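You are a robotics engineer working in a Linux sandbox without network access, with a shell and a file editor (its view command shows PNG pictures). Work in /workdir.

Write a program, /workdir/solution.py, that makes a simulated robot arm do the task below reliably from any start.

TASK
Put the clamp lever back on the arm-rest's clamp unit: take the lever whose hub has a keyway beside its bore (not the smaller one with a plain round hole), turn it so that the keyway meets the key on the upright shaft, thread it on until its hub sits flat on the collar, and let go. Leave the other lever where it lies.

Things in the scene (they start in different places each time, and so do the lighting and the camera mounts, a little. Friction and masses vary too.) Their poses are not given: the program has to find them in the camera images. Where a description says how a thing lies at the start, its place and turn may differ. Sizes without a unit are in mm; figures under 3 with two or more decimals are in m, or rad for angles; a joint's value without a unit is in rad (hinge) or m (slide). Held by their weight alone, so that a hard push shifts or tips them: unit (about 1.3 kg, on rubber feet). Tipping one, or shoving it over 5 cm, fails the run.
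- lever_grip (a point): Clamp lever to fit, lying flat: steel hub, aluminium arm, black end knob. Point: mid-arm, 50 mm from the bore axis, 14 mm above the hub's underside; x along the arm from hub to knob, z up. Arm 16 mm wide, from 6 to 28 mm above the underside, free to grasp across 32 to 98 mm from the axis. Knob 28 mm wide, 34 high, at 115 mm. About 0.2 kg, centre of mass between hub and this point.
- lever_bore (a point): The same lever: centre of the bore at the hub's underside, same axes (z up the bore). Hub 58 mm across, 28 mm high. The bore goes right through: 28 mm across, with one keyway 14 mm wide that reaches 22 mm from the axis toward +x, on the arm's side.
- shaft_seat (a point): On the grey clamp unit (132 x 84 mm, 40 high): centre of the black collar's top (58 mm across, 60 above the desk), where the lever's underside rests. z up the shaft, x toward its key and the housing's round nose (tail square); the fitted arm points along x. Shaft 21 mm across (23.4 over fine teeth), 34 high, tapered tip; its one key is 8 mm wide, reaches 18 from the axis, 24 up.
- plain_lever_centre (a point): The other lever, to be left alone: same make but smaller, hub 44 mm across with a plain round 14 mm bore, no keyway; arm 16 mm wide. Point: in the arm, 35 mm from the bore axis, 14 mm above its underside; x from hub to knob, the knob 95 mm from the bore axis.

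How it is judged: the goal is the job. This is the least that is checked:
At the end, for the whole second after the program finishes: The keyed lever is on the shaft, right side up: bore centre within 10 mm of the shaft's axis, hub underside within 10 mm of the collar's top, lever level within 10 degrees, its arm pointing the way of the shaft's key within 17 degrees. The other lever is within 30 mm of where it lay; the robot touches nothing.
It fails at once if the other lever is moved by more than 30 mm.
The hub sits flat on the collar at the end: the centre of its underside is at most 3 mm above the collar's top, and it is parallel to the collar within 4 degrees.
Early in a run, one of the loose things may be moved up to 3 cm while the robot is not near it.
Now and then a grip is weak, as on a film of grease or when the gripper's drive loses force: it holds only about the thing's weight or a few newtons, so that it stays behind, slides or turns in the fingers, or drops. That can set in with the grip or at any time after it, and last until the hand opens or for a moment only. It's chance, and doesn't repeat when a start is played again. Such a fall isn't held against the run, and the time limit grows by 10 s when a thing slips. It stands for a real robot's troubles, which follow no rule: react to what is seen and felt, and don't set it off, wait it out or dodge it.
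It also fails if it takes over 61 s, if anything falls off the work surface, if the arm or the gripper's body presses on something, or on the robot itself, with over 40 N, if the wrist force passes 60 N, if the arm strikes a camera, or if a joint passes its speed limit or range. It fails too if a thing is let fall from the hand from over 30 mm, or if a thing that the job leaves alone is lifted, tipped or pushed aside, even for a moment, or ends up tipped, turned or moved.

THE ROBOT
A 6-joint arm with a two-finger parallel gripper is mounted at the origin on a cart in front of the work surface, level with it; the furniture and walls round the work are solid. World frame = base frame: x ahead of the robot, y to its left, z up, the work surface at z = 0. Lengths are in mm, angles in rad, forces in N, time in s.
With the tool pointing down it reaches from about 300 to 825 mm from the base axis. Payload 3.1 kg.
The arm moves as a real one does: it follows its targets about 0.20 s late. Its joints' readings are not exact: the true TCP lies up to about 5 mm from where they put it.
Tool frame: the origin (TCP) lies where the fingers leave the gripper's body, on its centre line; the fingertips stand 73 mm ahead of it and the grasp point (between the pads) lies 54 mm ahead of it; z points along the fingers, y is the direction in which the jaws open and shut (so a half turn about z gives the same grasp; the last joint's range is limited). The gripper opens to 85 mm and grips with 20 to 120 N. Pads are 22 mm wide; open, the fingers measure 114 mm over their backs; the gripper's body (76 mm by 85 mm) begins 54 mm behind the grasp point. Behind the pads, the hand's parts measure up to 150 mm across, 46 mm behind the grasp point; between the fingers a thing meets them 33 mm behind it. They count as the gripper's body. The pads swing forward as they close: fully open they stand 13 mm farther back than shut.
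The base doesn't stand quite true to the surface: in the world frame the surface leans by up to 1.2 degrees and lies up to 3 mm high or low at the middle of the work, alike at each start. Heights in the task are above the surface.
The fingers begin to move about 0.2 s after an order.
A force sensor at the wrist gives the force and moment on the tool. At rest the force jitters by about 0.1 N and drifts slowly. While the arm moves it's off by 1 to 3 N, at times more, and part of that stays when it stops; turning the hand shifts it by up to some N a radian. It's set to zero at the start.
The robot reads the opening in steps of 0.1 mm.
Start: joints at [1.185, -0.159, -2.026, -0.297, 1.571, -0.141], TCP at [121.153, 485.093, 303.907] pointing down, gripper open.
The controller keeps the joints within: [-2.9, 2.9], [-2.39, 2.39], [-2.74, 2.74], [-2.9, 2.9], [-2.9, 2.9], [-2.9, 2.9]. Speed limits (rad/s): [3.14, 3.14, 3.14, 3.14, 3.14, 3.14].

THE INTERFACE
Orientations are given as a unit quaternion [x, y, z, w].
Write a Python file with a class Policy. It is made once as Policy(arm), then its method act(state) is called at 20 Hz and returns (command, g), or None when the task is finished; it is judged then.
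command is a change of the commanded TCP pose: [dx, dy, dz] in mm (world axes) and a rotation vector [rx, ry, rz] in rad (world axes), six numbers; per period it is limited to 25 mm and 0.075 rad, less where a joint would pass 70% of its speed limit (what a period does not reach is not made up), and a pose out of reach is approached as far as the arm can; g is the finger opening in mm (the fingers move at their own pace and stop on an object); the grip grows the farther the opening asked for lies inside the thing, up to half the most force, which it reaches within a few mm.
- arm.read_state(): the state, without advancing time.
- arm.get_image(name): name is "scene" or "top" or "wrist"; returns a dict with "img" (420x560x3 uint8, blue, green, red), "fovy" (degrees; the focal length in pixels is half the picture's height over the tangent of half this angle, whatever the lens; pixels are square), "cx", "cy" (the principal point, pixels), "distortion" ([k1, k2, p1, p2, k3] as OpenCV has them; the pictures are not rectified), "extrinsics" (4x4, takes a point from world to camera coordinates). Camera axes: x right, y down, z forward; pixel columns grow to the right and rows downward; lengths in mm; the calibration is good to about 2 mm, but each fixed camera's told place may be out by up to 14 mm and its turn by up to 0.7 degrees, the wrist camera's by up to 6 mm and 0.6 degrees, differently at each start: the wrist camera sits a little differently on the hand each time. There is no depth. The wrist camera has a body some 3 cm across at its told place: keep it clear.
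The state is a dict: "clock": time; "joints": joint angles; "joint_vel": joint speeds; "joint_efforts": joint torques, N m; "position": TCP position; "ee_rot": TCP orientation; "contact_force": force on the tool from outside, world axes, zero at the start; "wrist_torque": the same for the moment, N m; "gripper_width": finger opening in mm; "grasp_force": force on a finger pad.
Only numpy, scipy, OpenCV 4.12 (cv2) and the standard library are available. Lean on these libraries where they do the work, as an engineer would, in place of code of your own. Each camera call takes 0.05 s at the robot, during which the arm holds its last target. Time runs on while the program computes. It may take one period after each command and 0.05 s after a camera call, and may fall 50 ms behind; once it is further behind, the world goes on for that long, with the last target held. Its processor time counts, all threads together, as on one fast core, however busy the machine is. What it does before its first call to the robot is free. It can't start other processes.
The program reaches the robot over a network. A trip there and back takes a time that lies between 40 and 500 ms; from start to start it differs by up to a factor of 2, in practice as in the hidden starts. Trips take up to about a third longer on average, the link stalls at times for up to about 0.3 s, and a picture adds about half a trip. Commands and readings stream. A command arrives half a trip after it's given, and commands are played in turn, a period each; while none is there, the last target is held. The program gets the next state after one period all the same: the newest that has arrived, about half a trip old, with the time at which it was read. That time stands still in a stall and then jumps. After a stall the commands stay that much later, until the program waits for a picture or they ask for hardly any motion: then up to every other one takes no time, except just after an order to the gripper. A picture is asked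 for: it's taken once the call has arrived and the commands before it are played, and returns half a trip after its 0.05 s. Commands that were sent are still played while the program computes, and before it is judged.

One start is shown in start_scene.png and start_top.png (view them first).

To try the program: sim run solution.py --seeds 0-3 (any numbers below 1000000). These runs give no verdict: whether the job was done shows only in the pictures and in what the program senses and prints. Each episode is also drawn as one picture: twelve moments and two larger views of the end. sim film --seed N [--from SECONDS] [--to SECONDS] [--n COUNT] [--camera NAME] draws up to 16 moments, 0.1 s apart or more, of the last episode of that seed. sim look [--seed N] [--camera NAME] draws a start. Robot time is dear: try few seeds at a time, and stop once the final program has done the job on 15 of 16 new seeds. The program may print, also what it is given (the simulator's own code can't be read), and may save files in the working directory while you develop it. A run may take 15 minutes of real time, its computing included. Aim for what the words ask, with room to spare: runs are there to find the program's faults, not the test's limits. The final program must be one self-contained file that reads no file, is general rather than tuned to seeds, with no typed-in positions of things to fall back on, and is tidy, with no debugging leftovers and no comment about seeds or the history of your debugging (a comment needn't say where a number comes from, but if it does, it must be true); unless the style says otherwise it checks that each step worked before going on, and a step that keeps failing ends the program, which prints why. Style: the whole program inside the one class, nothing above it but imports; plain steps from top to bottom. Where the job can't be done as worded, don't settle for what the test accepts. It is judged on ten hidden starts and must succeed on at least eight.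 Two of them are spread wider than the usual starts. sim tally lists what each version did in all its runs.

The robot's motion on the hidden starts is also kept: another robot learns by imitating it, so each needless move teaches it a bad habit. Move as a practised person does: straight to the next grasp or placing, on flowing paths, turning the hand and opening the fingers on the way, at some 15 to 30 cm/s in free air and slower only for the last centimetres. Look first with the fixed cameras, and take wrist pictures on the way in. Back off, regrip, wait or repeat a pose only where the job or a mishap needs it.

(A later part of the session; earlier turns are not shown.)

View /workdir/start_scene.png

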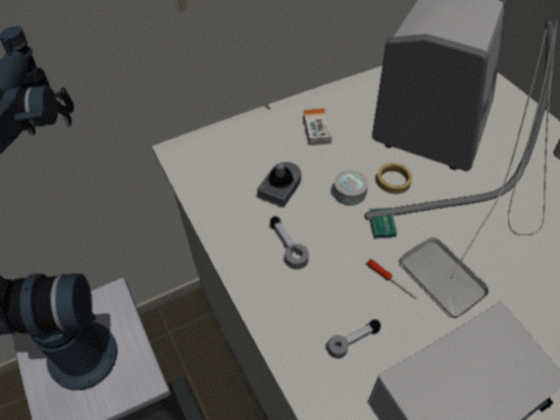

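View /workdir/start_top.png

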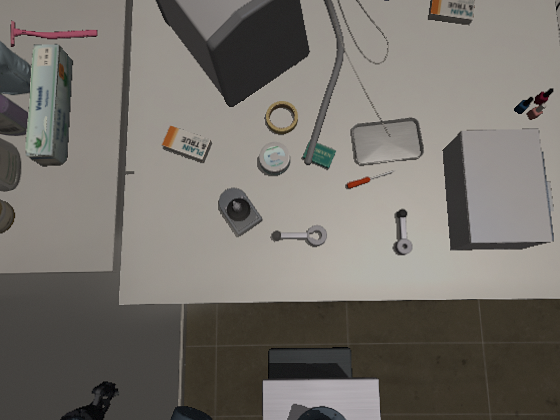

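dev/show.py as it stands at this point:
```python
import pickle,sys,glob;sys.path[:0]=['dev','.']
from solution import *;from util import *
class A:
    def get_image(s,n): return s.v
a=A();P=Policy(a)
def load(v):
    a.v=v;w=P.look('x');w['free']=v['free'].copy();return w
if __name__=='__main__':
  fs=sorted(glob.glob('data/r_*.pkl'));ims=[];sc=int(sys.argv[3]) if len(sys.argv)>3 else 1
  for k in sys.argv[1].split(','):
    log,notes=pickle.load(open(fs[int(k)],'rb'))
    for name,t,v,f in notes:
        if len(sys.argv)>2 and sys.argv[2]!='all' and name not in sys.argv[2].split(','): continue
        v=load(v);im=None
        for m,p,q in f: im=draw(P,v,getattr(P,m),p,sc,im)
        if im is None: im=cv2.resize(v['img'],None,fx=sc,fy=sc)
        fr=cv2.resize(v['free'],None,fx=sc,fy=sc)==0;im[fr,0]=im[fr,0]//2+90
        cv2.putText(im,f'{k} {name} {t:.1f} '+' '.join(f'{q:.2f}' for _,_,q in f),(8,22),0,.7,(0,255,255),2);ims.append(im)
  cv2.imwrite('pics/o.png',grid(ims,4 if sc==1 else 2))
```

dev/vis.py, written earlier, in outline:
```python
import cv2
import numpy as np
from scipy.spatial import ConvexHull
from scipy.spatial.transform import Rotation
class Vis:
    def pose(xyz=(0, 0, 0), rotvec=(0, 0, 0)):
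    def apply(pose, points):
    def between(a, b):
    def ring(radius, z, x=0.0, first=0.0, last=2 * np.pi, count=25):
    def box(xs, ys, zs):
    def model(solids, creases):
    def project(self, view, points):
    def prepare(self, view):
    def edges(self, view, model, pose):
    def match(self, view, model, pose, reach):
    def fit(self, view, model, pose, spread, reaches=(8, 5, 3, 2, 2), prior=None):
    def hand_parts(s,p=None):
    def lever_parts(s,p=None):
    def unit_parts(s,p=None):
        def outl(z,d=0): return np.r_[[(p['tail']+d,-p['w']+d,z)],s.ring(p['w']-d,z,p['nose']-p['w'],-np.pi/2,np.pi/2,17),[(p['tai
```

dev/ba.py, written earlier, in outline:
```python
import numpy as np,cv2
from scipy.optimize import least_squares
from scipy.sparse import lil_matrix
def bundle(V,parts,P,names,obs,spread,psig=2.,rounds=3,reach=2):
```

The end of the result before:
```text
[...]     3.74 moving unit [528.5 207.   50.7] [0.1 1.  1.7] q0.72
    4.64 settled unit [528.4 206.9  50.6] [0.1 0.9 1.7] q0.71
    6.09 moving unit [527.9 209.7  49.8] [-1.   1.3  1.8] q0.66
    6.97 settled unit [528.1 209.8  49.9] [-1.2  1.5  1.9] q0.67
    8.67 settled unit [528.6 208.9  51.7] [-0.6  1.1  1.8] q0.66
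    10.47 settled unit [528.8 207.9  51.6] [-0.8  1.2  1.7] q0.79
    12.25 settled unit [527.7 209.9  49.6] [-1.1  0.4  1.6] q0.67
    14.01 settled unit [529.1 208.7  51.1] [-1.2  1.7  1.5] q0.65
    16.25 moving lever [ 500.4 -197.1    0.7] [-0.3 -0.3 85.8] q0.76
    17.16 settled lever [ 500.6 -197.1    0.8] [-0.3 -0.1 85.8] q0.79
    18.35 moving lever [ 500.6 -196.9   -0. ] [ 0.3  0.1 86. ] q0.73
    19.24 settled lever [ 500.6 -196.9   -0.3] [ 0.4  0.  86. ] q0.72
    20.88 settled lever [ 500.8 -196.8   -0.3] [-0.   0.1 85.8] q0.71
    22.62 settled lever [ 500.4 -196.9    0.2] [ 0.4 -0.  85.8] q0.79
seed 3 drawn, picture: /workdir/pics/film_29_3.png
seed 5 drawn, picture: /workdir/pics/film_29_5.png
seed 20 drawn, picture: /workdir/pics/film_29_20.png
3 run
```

```bash
cd /workdir; ls data/r_*; python3 dev/show.py -2 all
```

View /workdir/pics/o.png

View /workdir/pics/film_29_3.png

```text
data/r_1799214331.47.pkl
data/r_1799214396.13.pkl
data/r_1799214396.67.pkl
```

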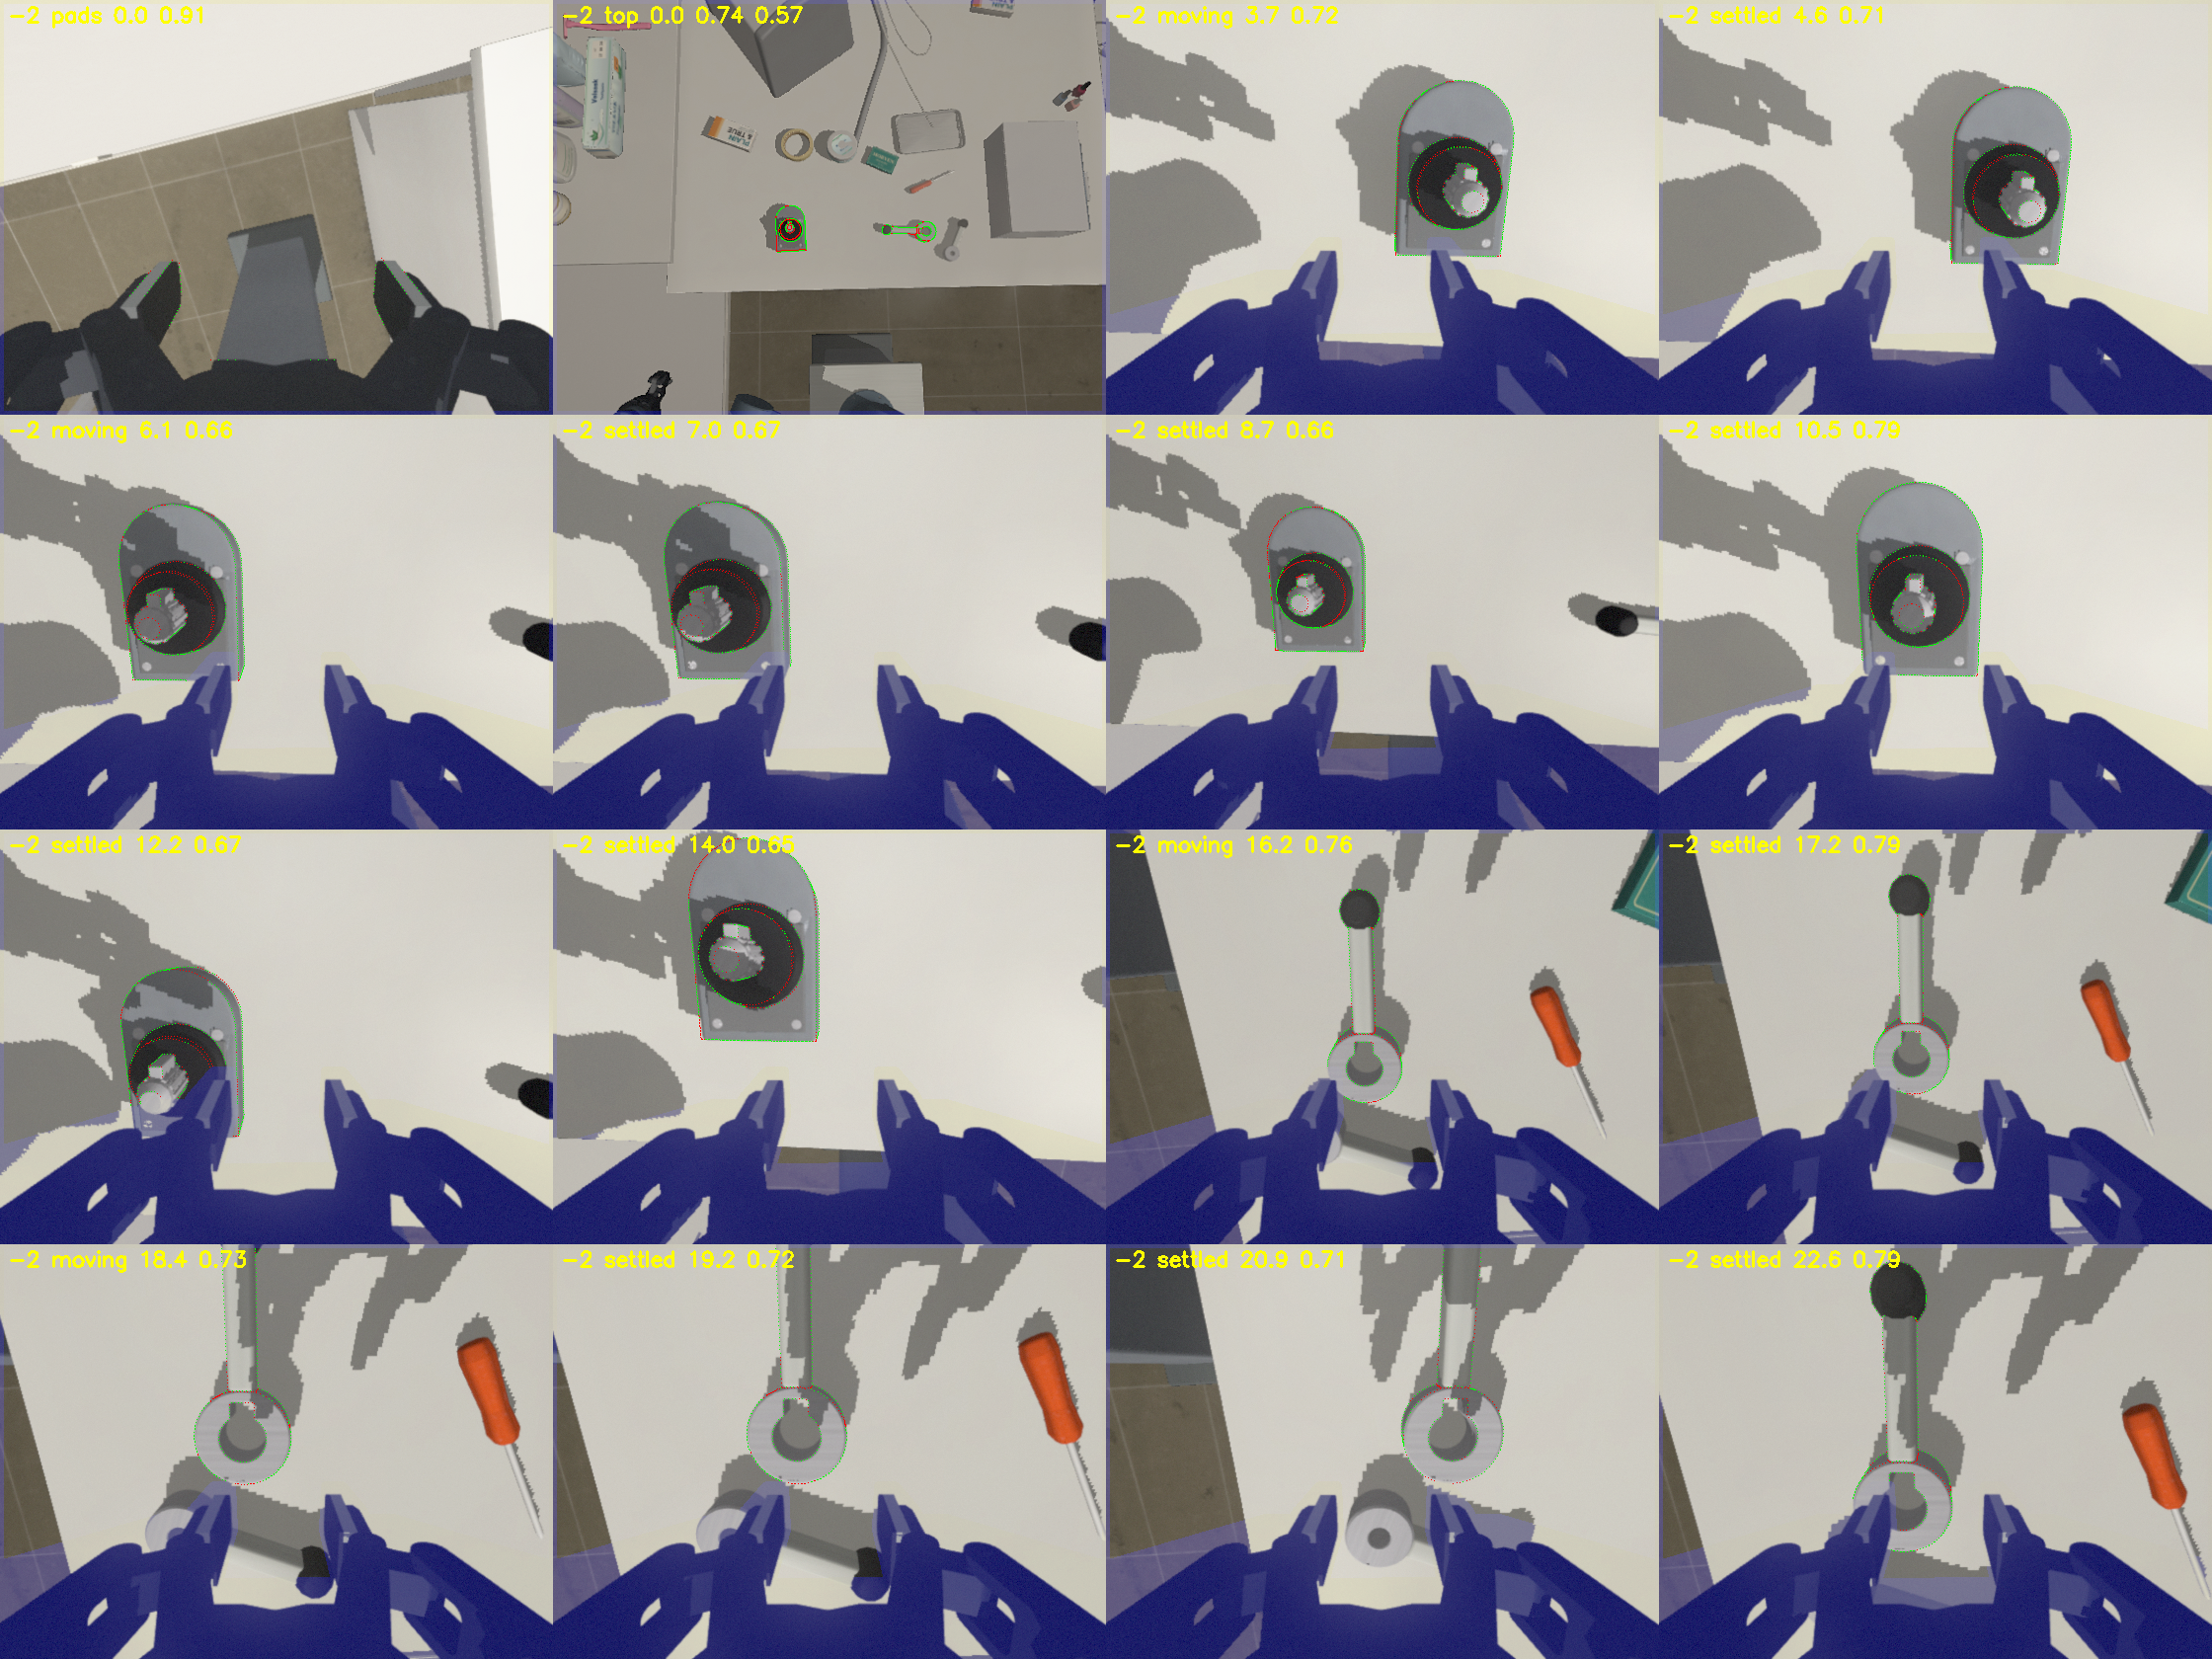

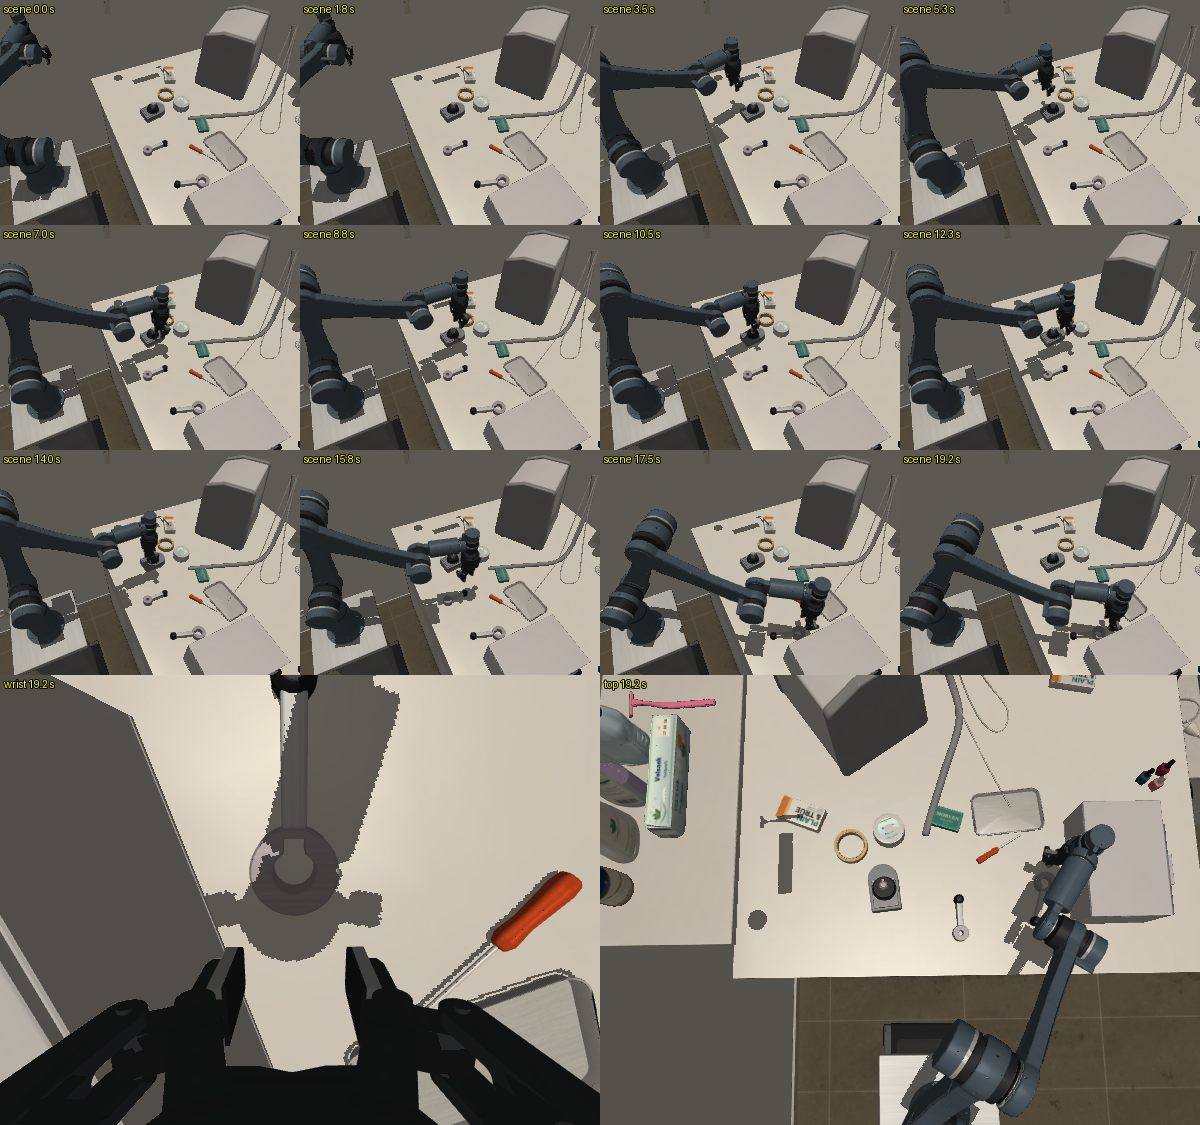

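```bash
cd /workdir; python3 - <<'E'
import sys;sys.path[:0]=['dev','.']
from show import *
log,notes=pickle.load(open(sorted(glob.glob('data/r_*.pkl'))[-1],'rb'))
ims=[draw(P,load(n[2]),P.lever,n[3][0][1],1) for n in notes[-6:]]
cv2.imwrite('pics/o.png',grid(ims,3))
E
```

View /workdir/pics/o.png

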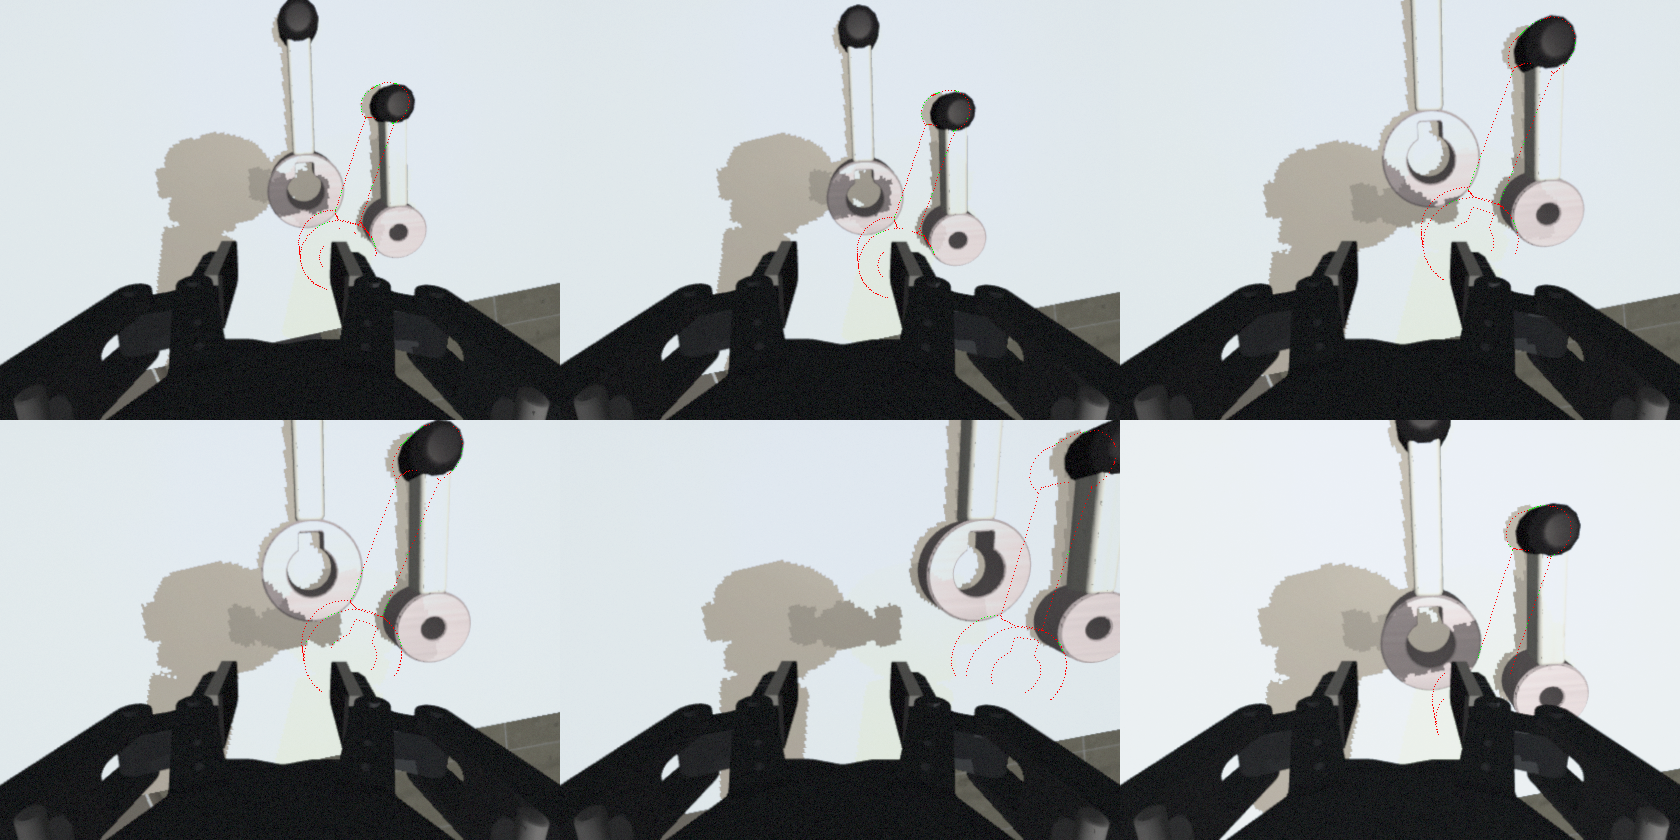

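```bash
cd /workdir; cat > dev/cal2.py <<'E'
import sys;sys.path[:0]=['dev','.']
from show import *
import vis;from ba import bundle
np.set_printoptions(precision=2,suppress=True,linewidth=200)
V=vis.Vis();s=V
def unit_parts(p):
    def outl(z,d=0,dn=0): 
        w=p['w']-d;t=p['tail']+d;c=p['c']
        return np.r_[[(t,-w+c,z),(t+c,-w,z),(p['nx']-12,-w,z)],s.ring(p['nr']-dn,z,p['nx'],-np.pi/2+.15,np.pi/2-.15,17),[(p['nx']-12,w,z),(t+c,w,z),(t,w-c,z)]]
    housing=np.r_[outl(-20,p['d0'],p['n0']),outl(p['z1'],0,p['n1']),outl(p['hb']+3),outl(p['hb'],p['d2'],p['n2'])]
    boss=np.r_[s.ring(p['b0'],p['bz0']),s.ring(p['b1'],p['bz1']),s.ring(p['cr'],0)]
    shaft=np.r_[s.ring(p['sr'],0),s.ring(p['sr'],p['sz']),s.ring(p['tr'],34)]
    key=s.box((10,18),(-4,4),(0,24))
    return [housing,boss,shaft,key],[s.ring(p['cr'],0),s.ring(p['tr'],34),np.array([(11,4,24),(18,4,24),(18,-4,24),(11,-4,24)],float)]
UP=dict(tail=-58.5,nx=31,nr=42,w=42,c=2,d0=2.5,n0=1,z1=-23,n1=0,hb=-57,d2=2.5,n2=1,b0=34,bz0=-19,b1=32,bz1=-9,cr=29,sr=11.3,sz=26,tr=6.5)
U=[];L=[]
for f in sorted(glob.glob('data/r_*.pkl')):
    log,notes=pickle.load(open(f,'rb'));last=None
    for name,t,v,fs in notes:
        if name in('top','pads','moving') or not fs: continue
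        m,p,q=fs[0]
        if q<.6: continue
        w=V.prepare(v);w['free']=v['free']
        if m=='unit': U.append([w,p,p])
        elif m=='lever': L.append([w,p,p])
print(len(U),len(L))
Pn=bundle(V,unit_parts,UP,[k for k in UP if k not in('c',)],U,[20,20,10,.02,.02,.2],rounds=10,reach=3,psig=1.5)
for o in U: print(V.between(np.eye(4),o[1])[:3],Rotation.from_matrix(o[1][:3,:3]).as_euler('xyz',degrees=True))
m=V.model(*unit_parts(Pn))
def crop(o):
    im=V.draw(o[0],m,o[1],3);c=(V.project(o[0],o[1][:3,3])*3).astype(int)
    return cv2.getRectSubPix(im,(520,760),(float(c[0]),float(c[1]-110)))
cv2.imwrite('pics/o.png',grid([crop(o) for o in (U[:2]+U[2::2])[:8]],4))
E
python3 dev/cal2.py
```

View /workdir/pics/o.png

```text
14 8
q [0.87 0.96 0.84 0.79 0.76 0.81 0.8  0.78 0.83 0.9  0.87 0.85 0.92 0.87]
{'tail': -60.97, 'nx': 30.7, 'nr': 42.33, 'w': 42.7, 'c': 2, 'd0': 3.12, 'n0': 2.31, 'z1': -25.94, 'n1': -0.32, 'hb': -54.5, 'd2': 2.5, 'n2': 1.0, 'b0': 34.75, 'bz0': -19.93, 'b1': 32.19, 'bz1': -9.68, 'cr': 29.21, 'sr': 12.0, 'sz': 25.98, 'tr': 6.54}
sd {'tail': 0.27, 'nx': 0.19, 'nr': 0.22, 'w': 0.18, 'd0': 0.3, 'n0': 0.26, 'z1': 0.4, 'n1': 0.12, 'hb': 0.8, 'd2': 1.5, 'n2': 1.5, 'b0': 0.15, 'bz0': 0.32, 'b1': 0.4, 'bz1': 1.35, 'cr': 0.13, 'sr': 0.09, 'sz': 0.35, 'tr': 0.08}
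[467.15 327.03  48.14] [ -1.41  -0.2  -33.43]
[466.03 325.42  49.88] [ -1.36  -0.22 -32.99]
[528.49 206.66  50.51] [-0.45  0.73  1.86]
[528.65 209.66  51.26] [-0.65  0.89  1.46]
[528.46 209.39  50.41] [-0.63  0.8   1.45]
[528.84 208.02  51.24] [-0.54  0.88  1.66]
[527.94 209.66  51.38] [-0.61  0.72  1.43]
[529.42 209.08  50.53] [-0.83  1.    1.49]
[493.89 346.49  47.92] [ -0.88  -0.12 -17.35]
[495.42 349.1   47.68] [ -1.22   0.06 -17.81]
[495.25 348.7   46.8 ] [ -1.32   0.02 -17.76]
[494.81 347.59  48.51] [ -1.17   0.11 -17.68]
[494.86 349.38  48.06] [ -1.14  -0.03 -17.91]
[495.87 347.76  47.9 ] [ -1.3    0.28 -17.75]
```

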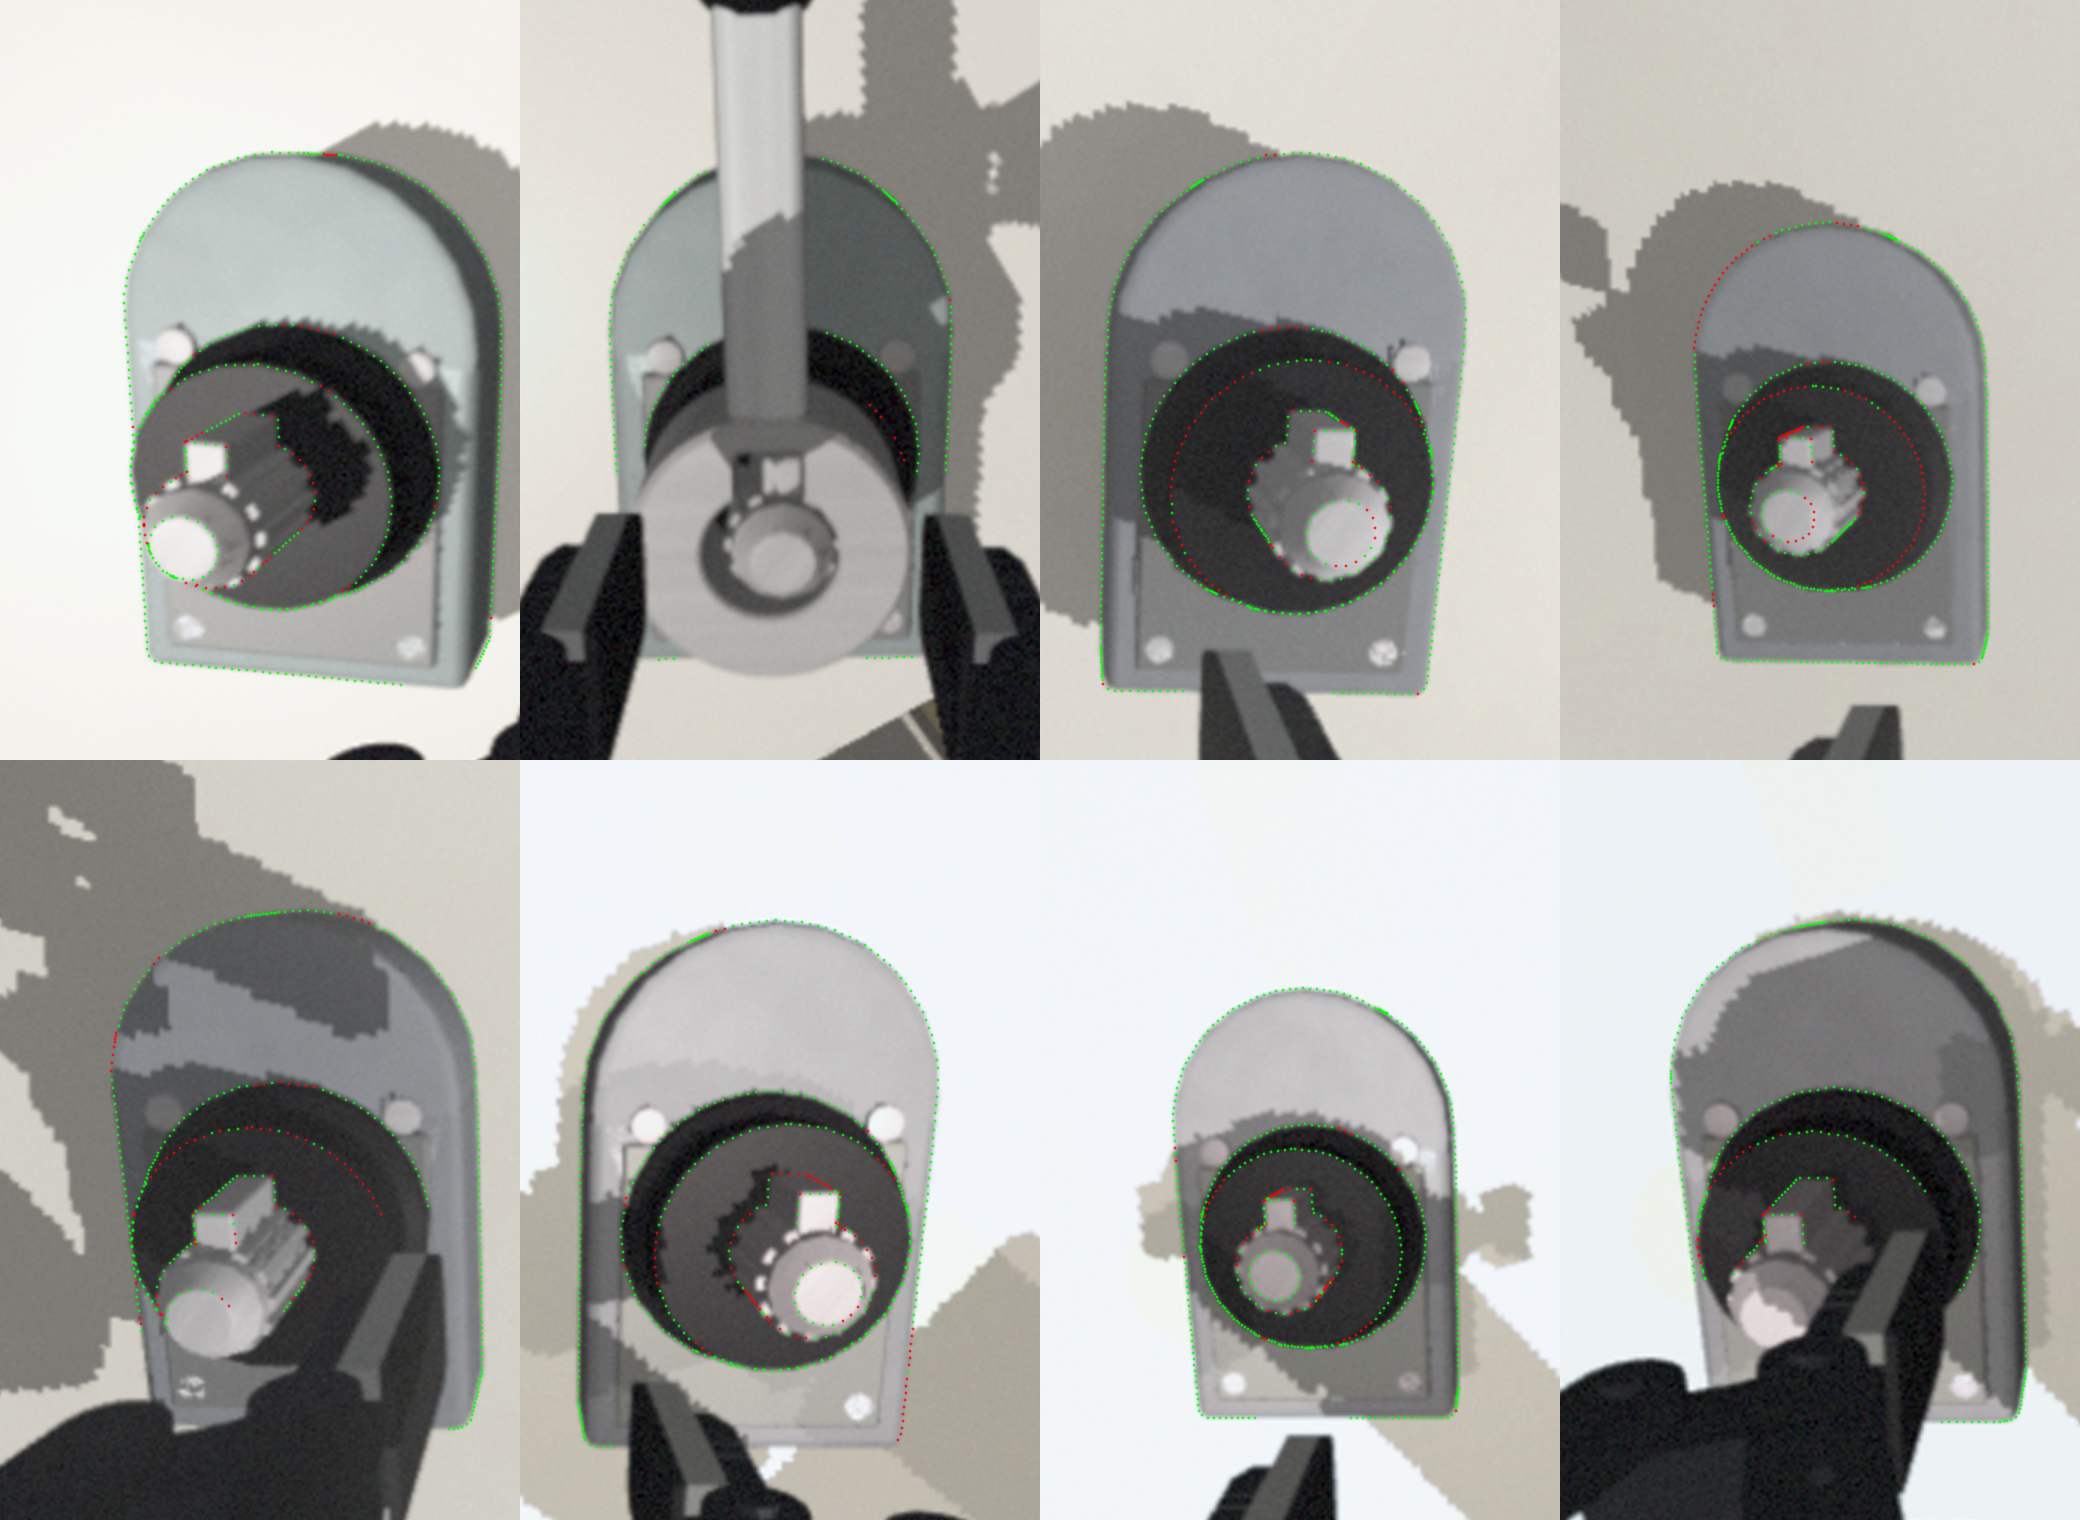

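```bash
cd /workdir; sed -i "s/^UP=.*/UP=dict(tail=-60,nx=30,nr=42,w=42,c=2,d0=3,n0=2.2,z1=-25,n1=0,hb=-54,d2=2.5,n2=1,b0=34,bz0=-19.6,b1=31.6,bz1=-9.5,cr=28.8,sr=11.7,sz=26,tr=6.4)/; s/if k not in('c',)/if k not in('c','w','tail','d2','n2')/" dev/cal2.py; cat >> dev/cal2.py <<'E'
LP=dict(V.LP);LP.update(hr=29,aw=8.2,a1=25,k0=13,k1=14.1,z1=20.5,k2=12.9,br=14.3)
for o in L: o[1]=o[2]
Pn=bundle(V,V.lever_parts,LP,['aw','a1','k0','k1','z1','k2','z2','k3','br','hr','hz'],L,[20,20,10,.015,.015,.2],rounds=8,reach=3,psig=1)
for o in L: print(V.between(np.eye(4),o[1])[:3],Rotation.from_matrix(o[1][:3,:3]).as_euler('xyz',degrees=True))
E
python3 dev/cal2.py
```

```text
14 8
q [0.88 0.95 0.83 0.79 0.76 0.81 0.79 0.76 0.83 0.91 0.87 0.83 0.91 0.87]
{'tail': -60, 'nx': 30.22, 'nr': 41.71, 'w': 42, 'c': 2, 'd0': 2.81, 'n0': 2.18, 'z1': -25.37, 'n1': -0.28, 'hb': -53.53, 'd2': 2.5, 'n2': 1, 'b0': 34.22, 'bz0': -19.64, 'b1': 31.9, 'bz1': -10.14, 'cr': 28.78, 'sr': 11.79, 'sz': 25.68, 'tr': 6.44}
sd {'nx': 0.16, 'nr': 0.14, 'd0': 0.28, 'n0': 0.27, 'z1': 0.34, 'n1': 0.12, 'hb': 0.78, 'b0': 0.07, 'bz0': 0.3, 'b1': 0.38, 'bz1': 1.33, 'cr': 0.08, 'sr': 0.08, 'sz': 0.35, 'tr': 0.08}
[467.41 325.14  51.28] [ -1.26  -0.14 -33.4 ]
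[467.16 324.71  53.1 ] [ -1.18  -0.34 -33.13]
[529.27 207.53  53.7 ] [-0.5   0.72  1.85]
[529.45 208.43  54.46] [-0.65  0.78  1.45]
[529.33 208.4   54.51] [-0.64  0.79  1.48]
[529.51 207.8   54.19] [-0.52  0.83  1.68]
[529.34 208.45  54.51] [-0.56  0.7   1.43]
[529.49 208.26  53.6 ] [-0.89  0.86  1.5 ]
[495.  347.2  51.2] [ -0.88  -0.1  -17.39]
[495.83 347.84  50.97] [ -1.19   0.03 -17.8 ]
[495.8  347.68  50.99] [ -1.32   0.07 -17.75]
[495.45 347.39  51.53] [ -1.2    0.12 -17.68]
[495.8  347.95  51.39] [ -1.03  -0.08 -17.9 ]
[495.72 347.14  51.07] [ -1.29   0.22 -17.75]
q [0.8  0.89 0.74 0.68 0.79 0.72 0.71 0.81]
{'hr': 28.85, 'hz': 27.47, 'aw': 7.96, 'a0': 8, 'a1': 24.87, 'at': 6, 'kx': 115, 'k0': 13.29, 'k1': 14.15, 'z1': 20.84, 'k2': 12.65, 'z2': 27.86, 'k3': 8.5, 'br': 14.33}
sd {'aw': 0.08, 'a1': 0.76, 'k0': 0.28, 'k1': 0.11, 'z1': 0.84, 'k2': 0.35, 'z2': 0.96, 'k3': 1.0, 'br': 0.09, 'hr': 0.07, 'hz': 0.3}
[ 509.69 -193.56   -1.22] [-0.52  0.63 87.78]
[378.53 267.07 109.19] [ -0.56   0.33 -28.1 ]
[469.53 329.25  50.94] [ -1.46  -0.13 -33.69]
[467.63 327.37  53.15] [ -1.86  -0.19 -32.07]
[ 500.67 -197.03    1.35] [-0.5  -0.06 85.9 ]
[ 500.87 -196.52    1.51] [ 0.19 -0.09 85.97]
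[ 500.55 -196.4     1.38] [ 0.14  0.09 85.88]
[ 500.57 -196.75    1.19] [ 0.33  0.43 85.92]
```

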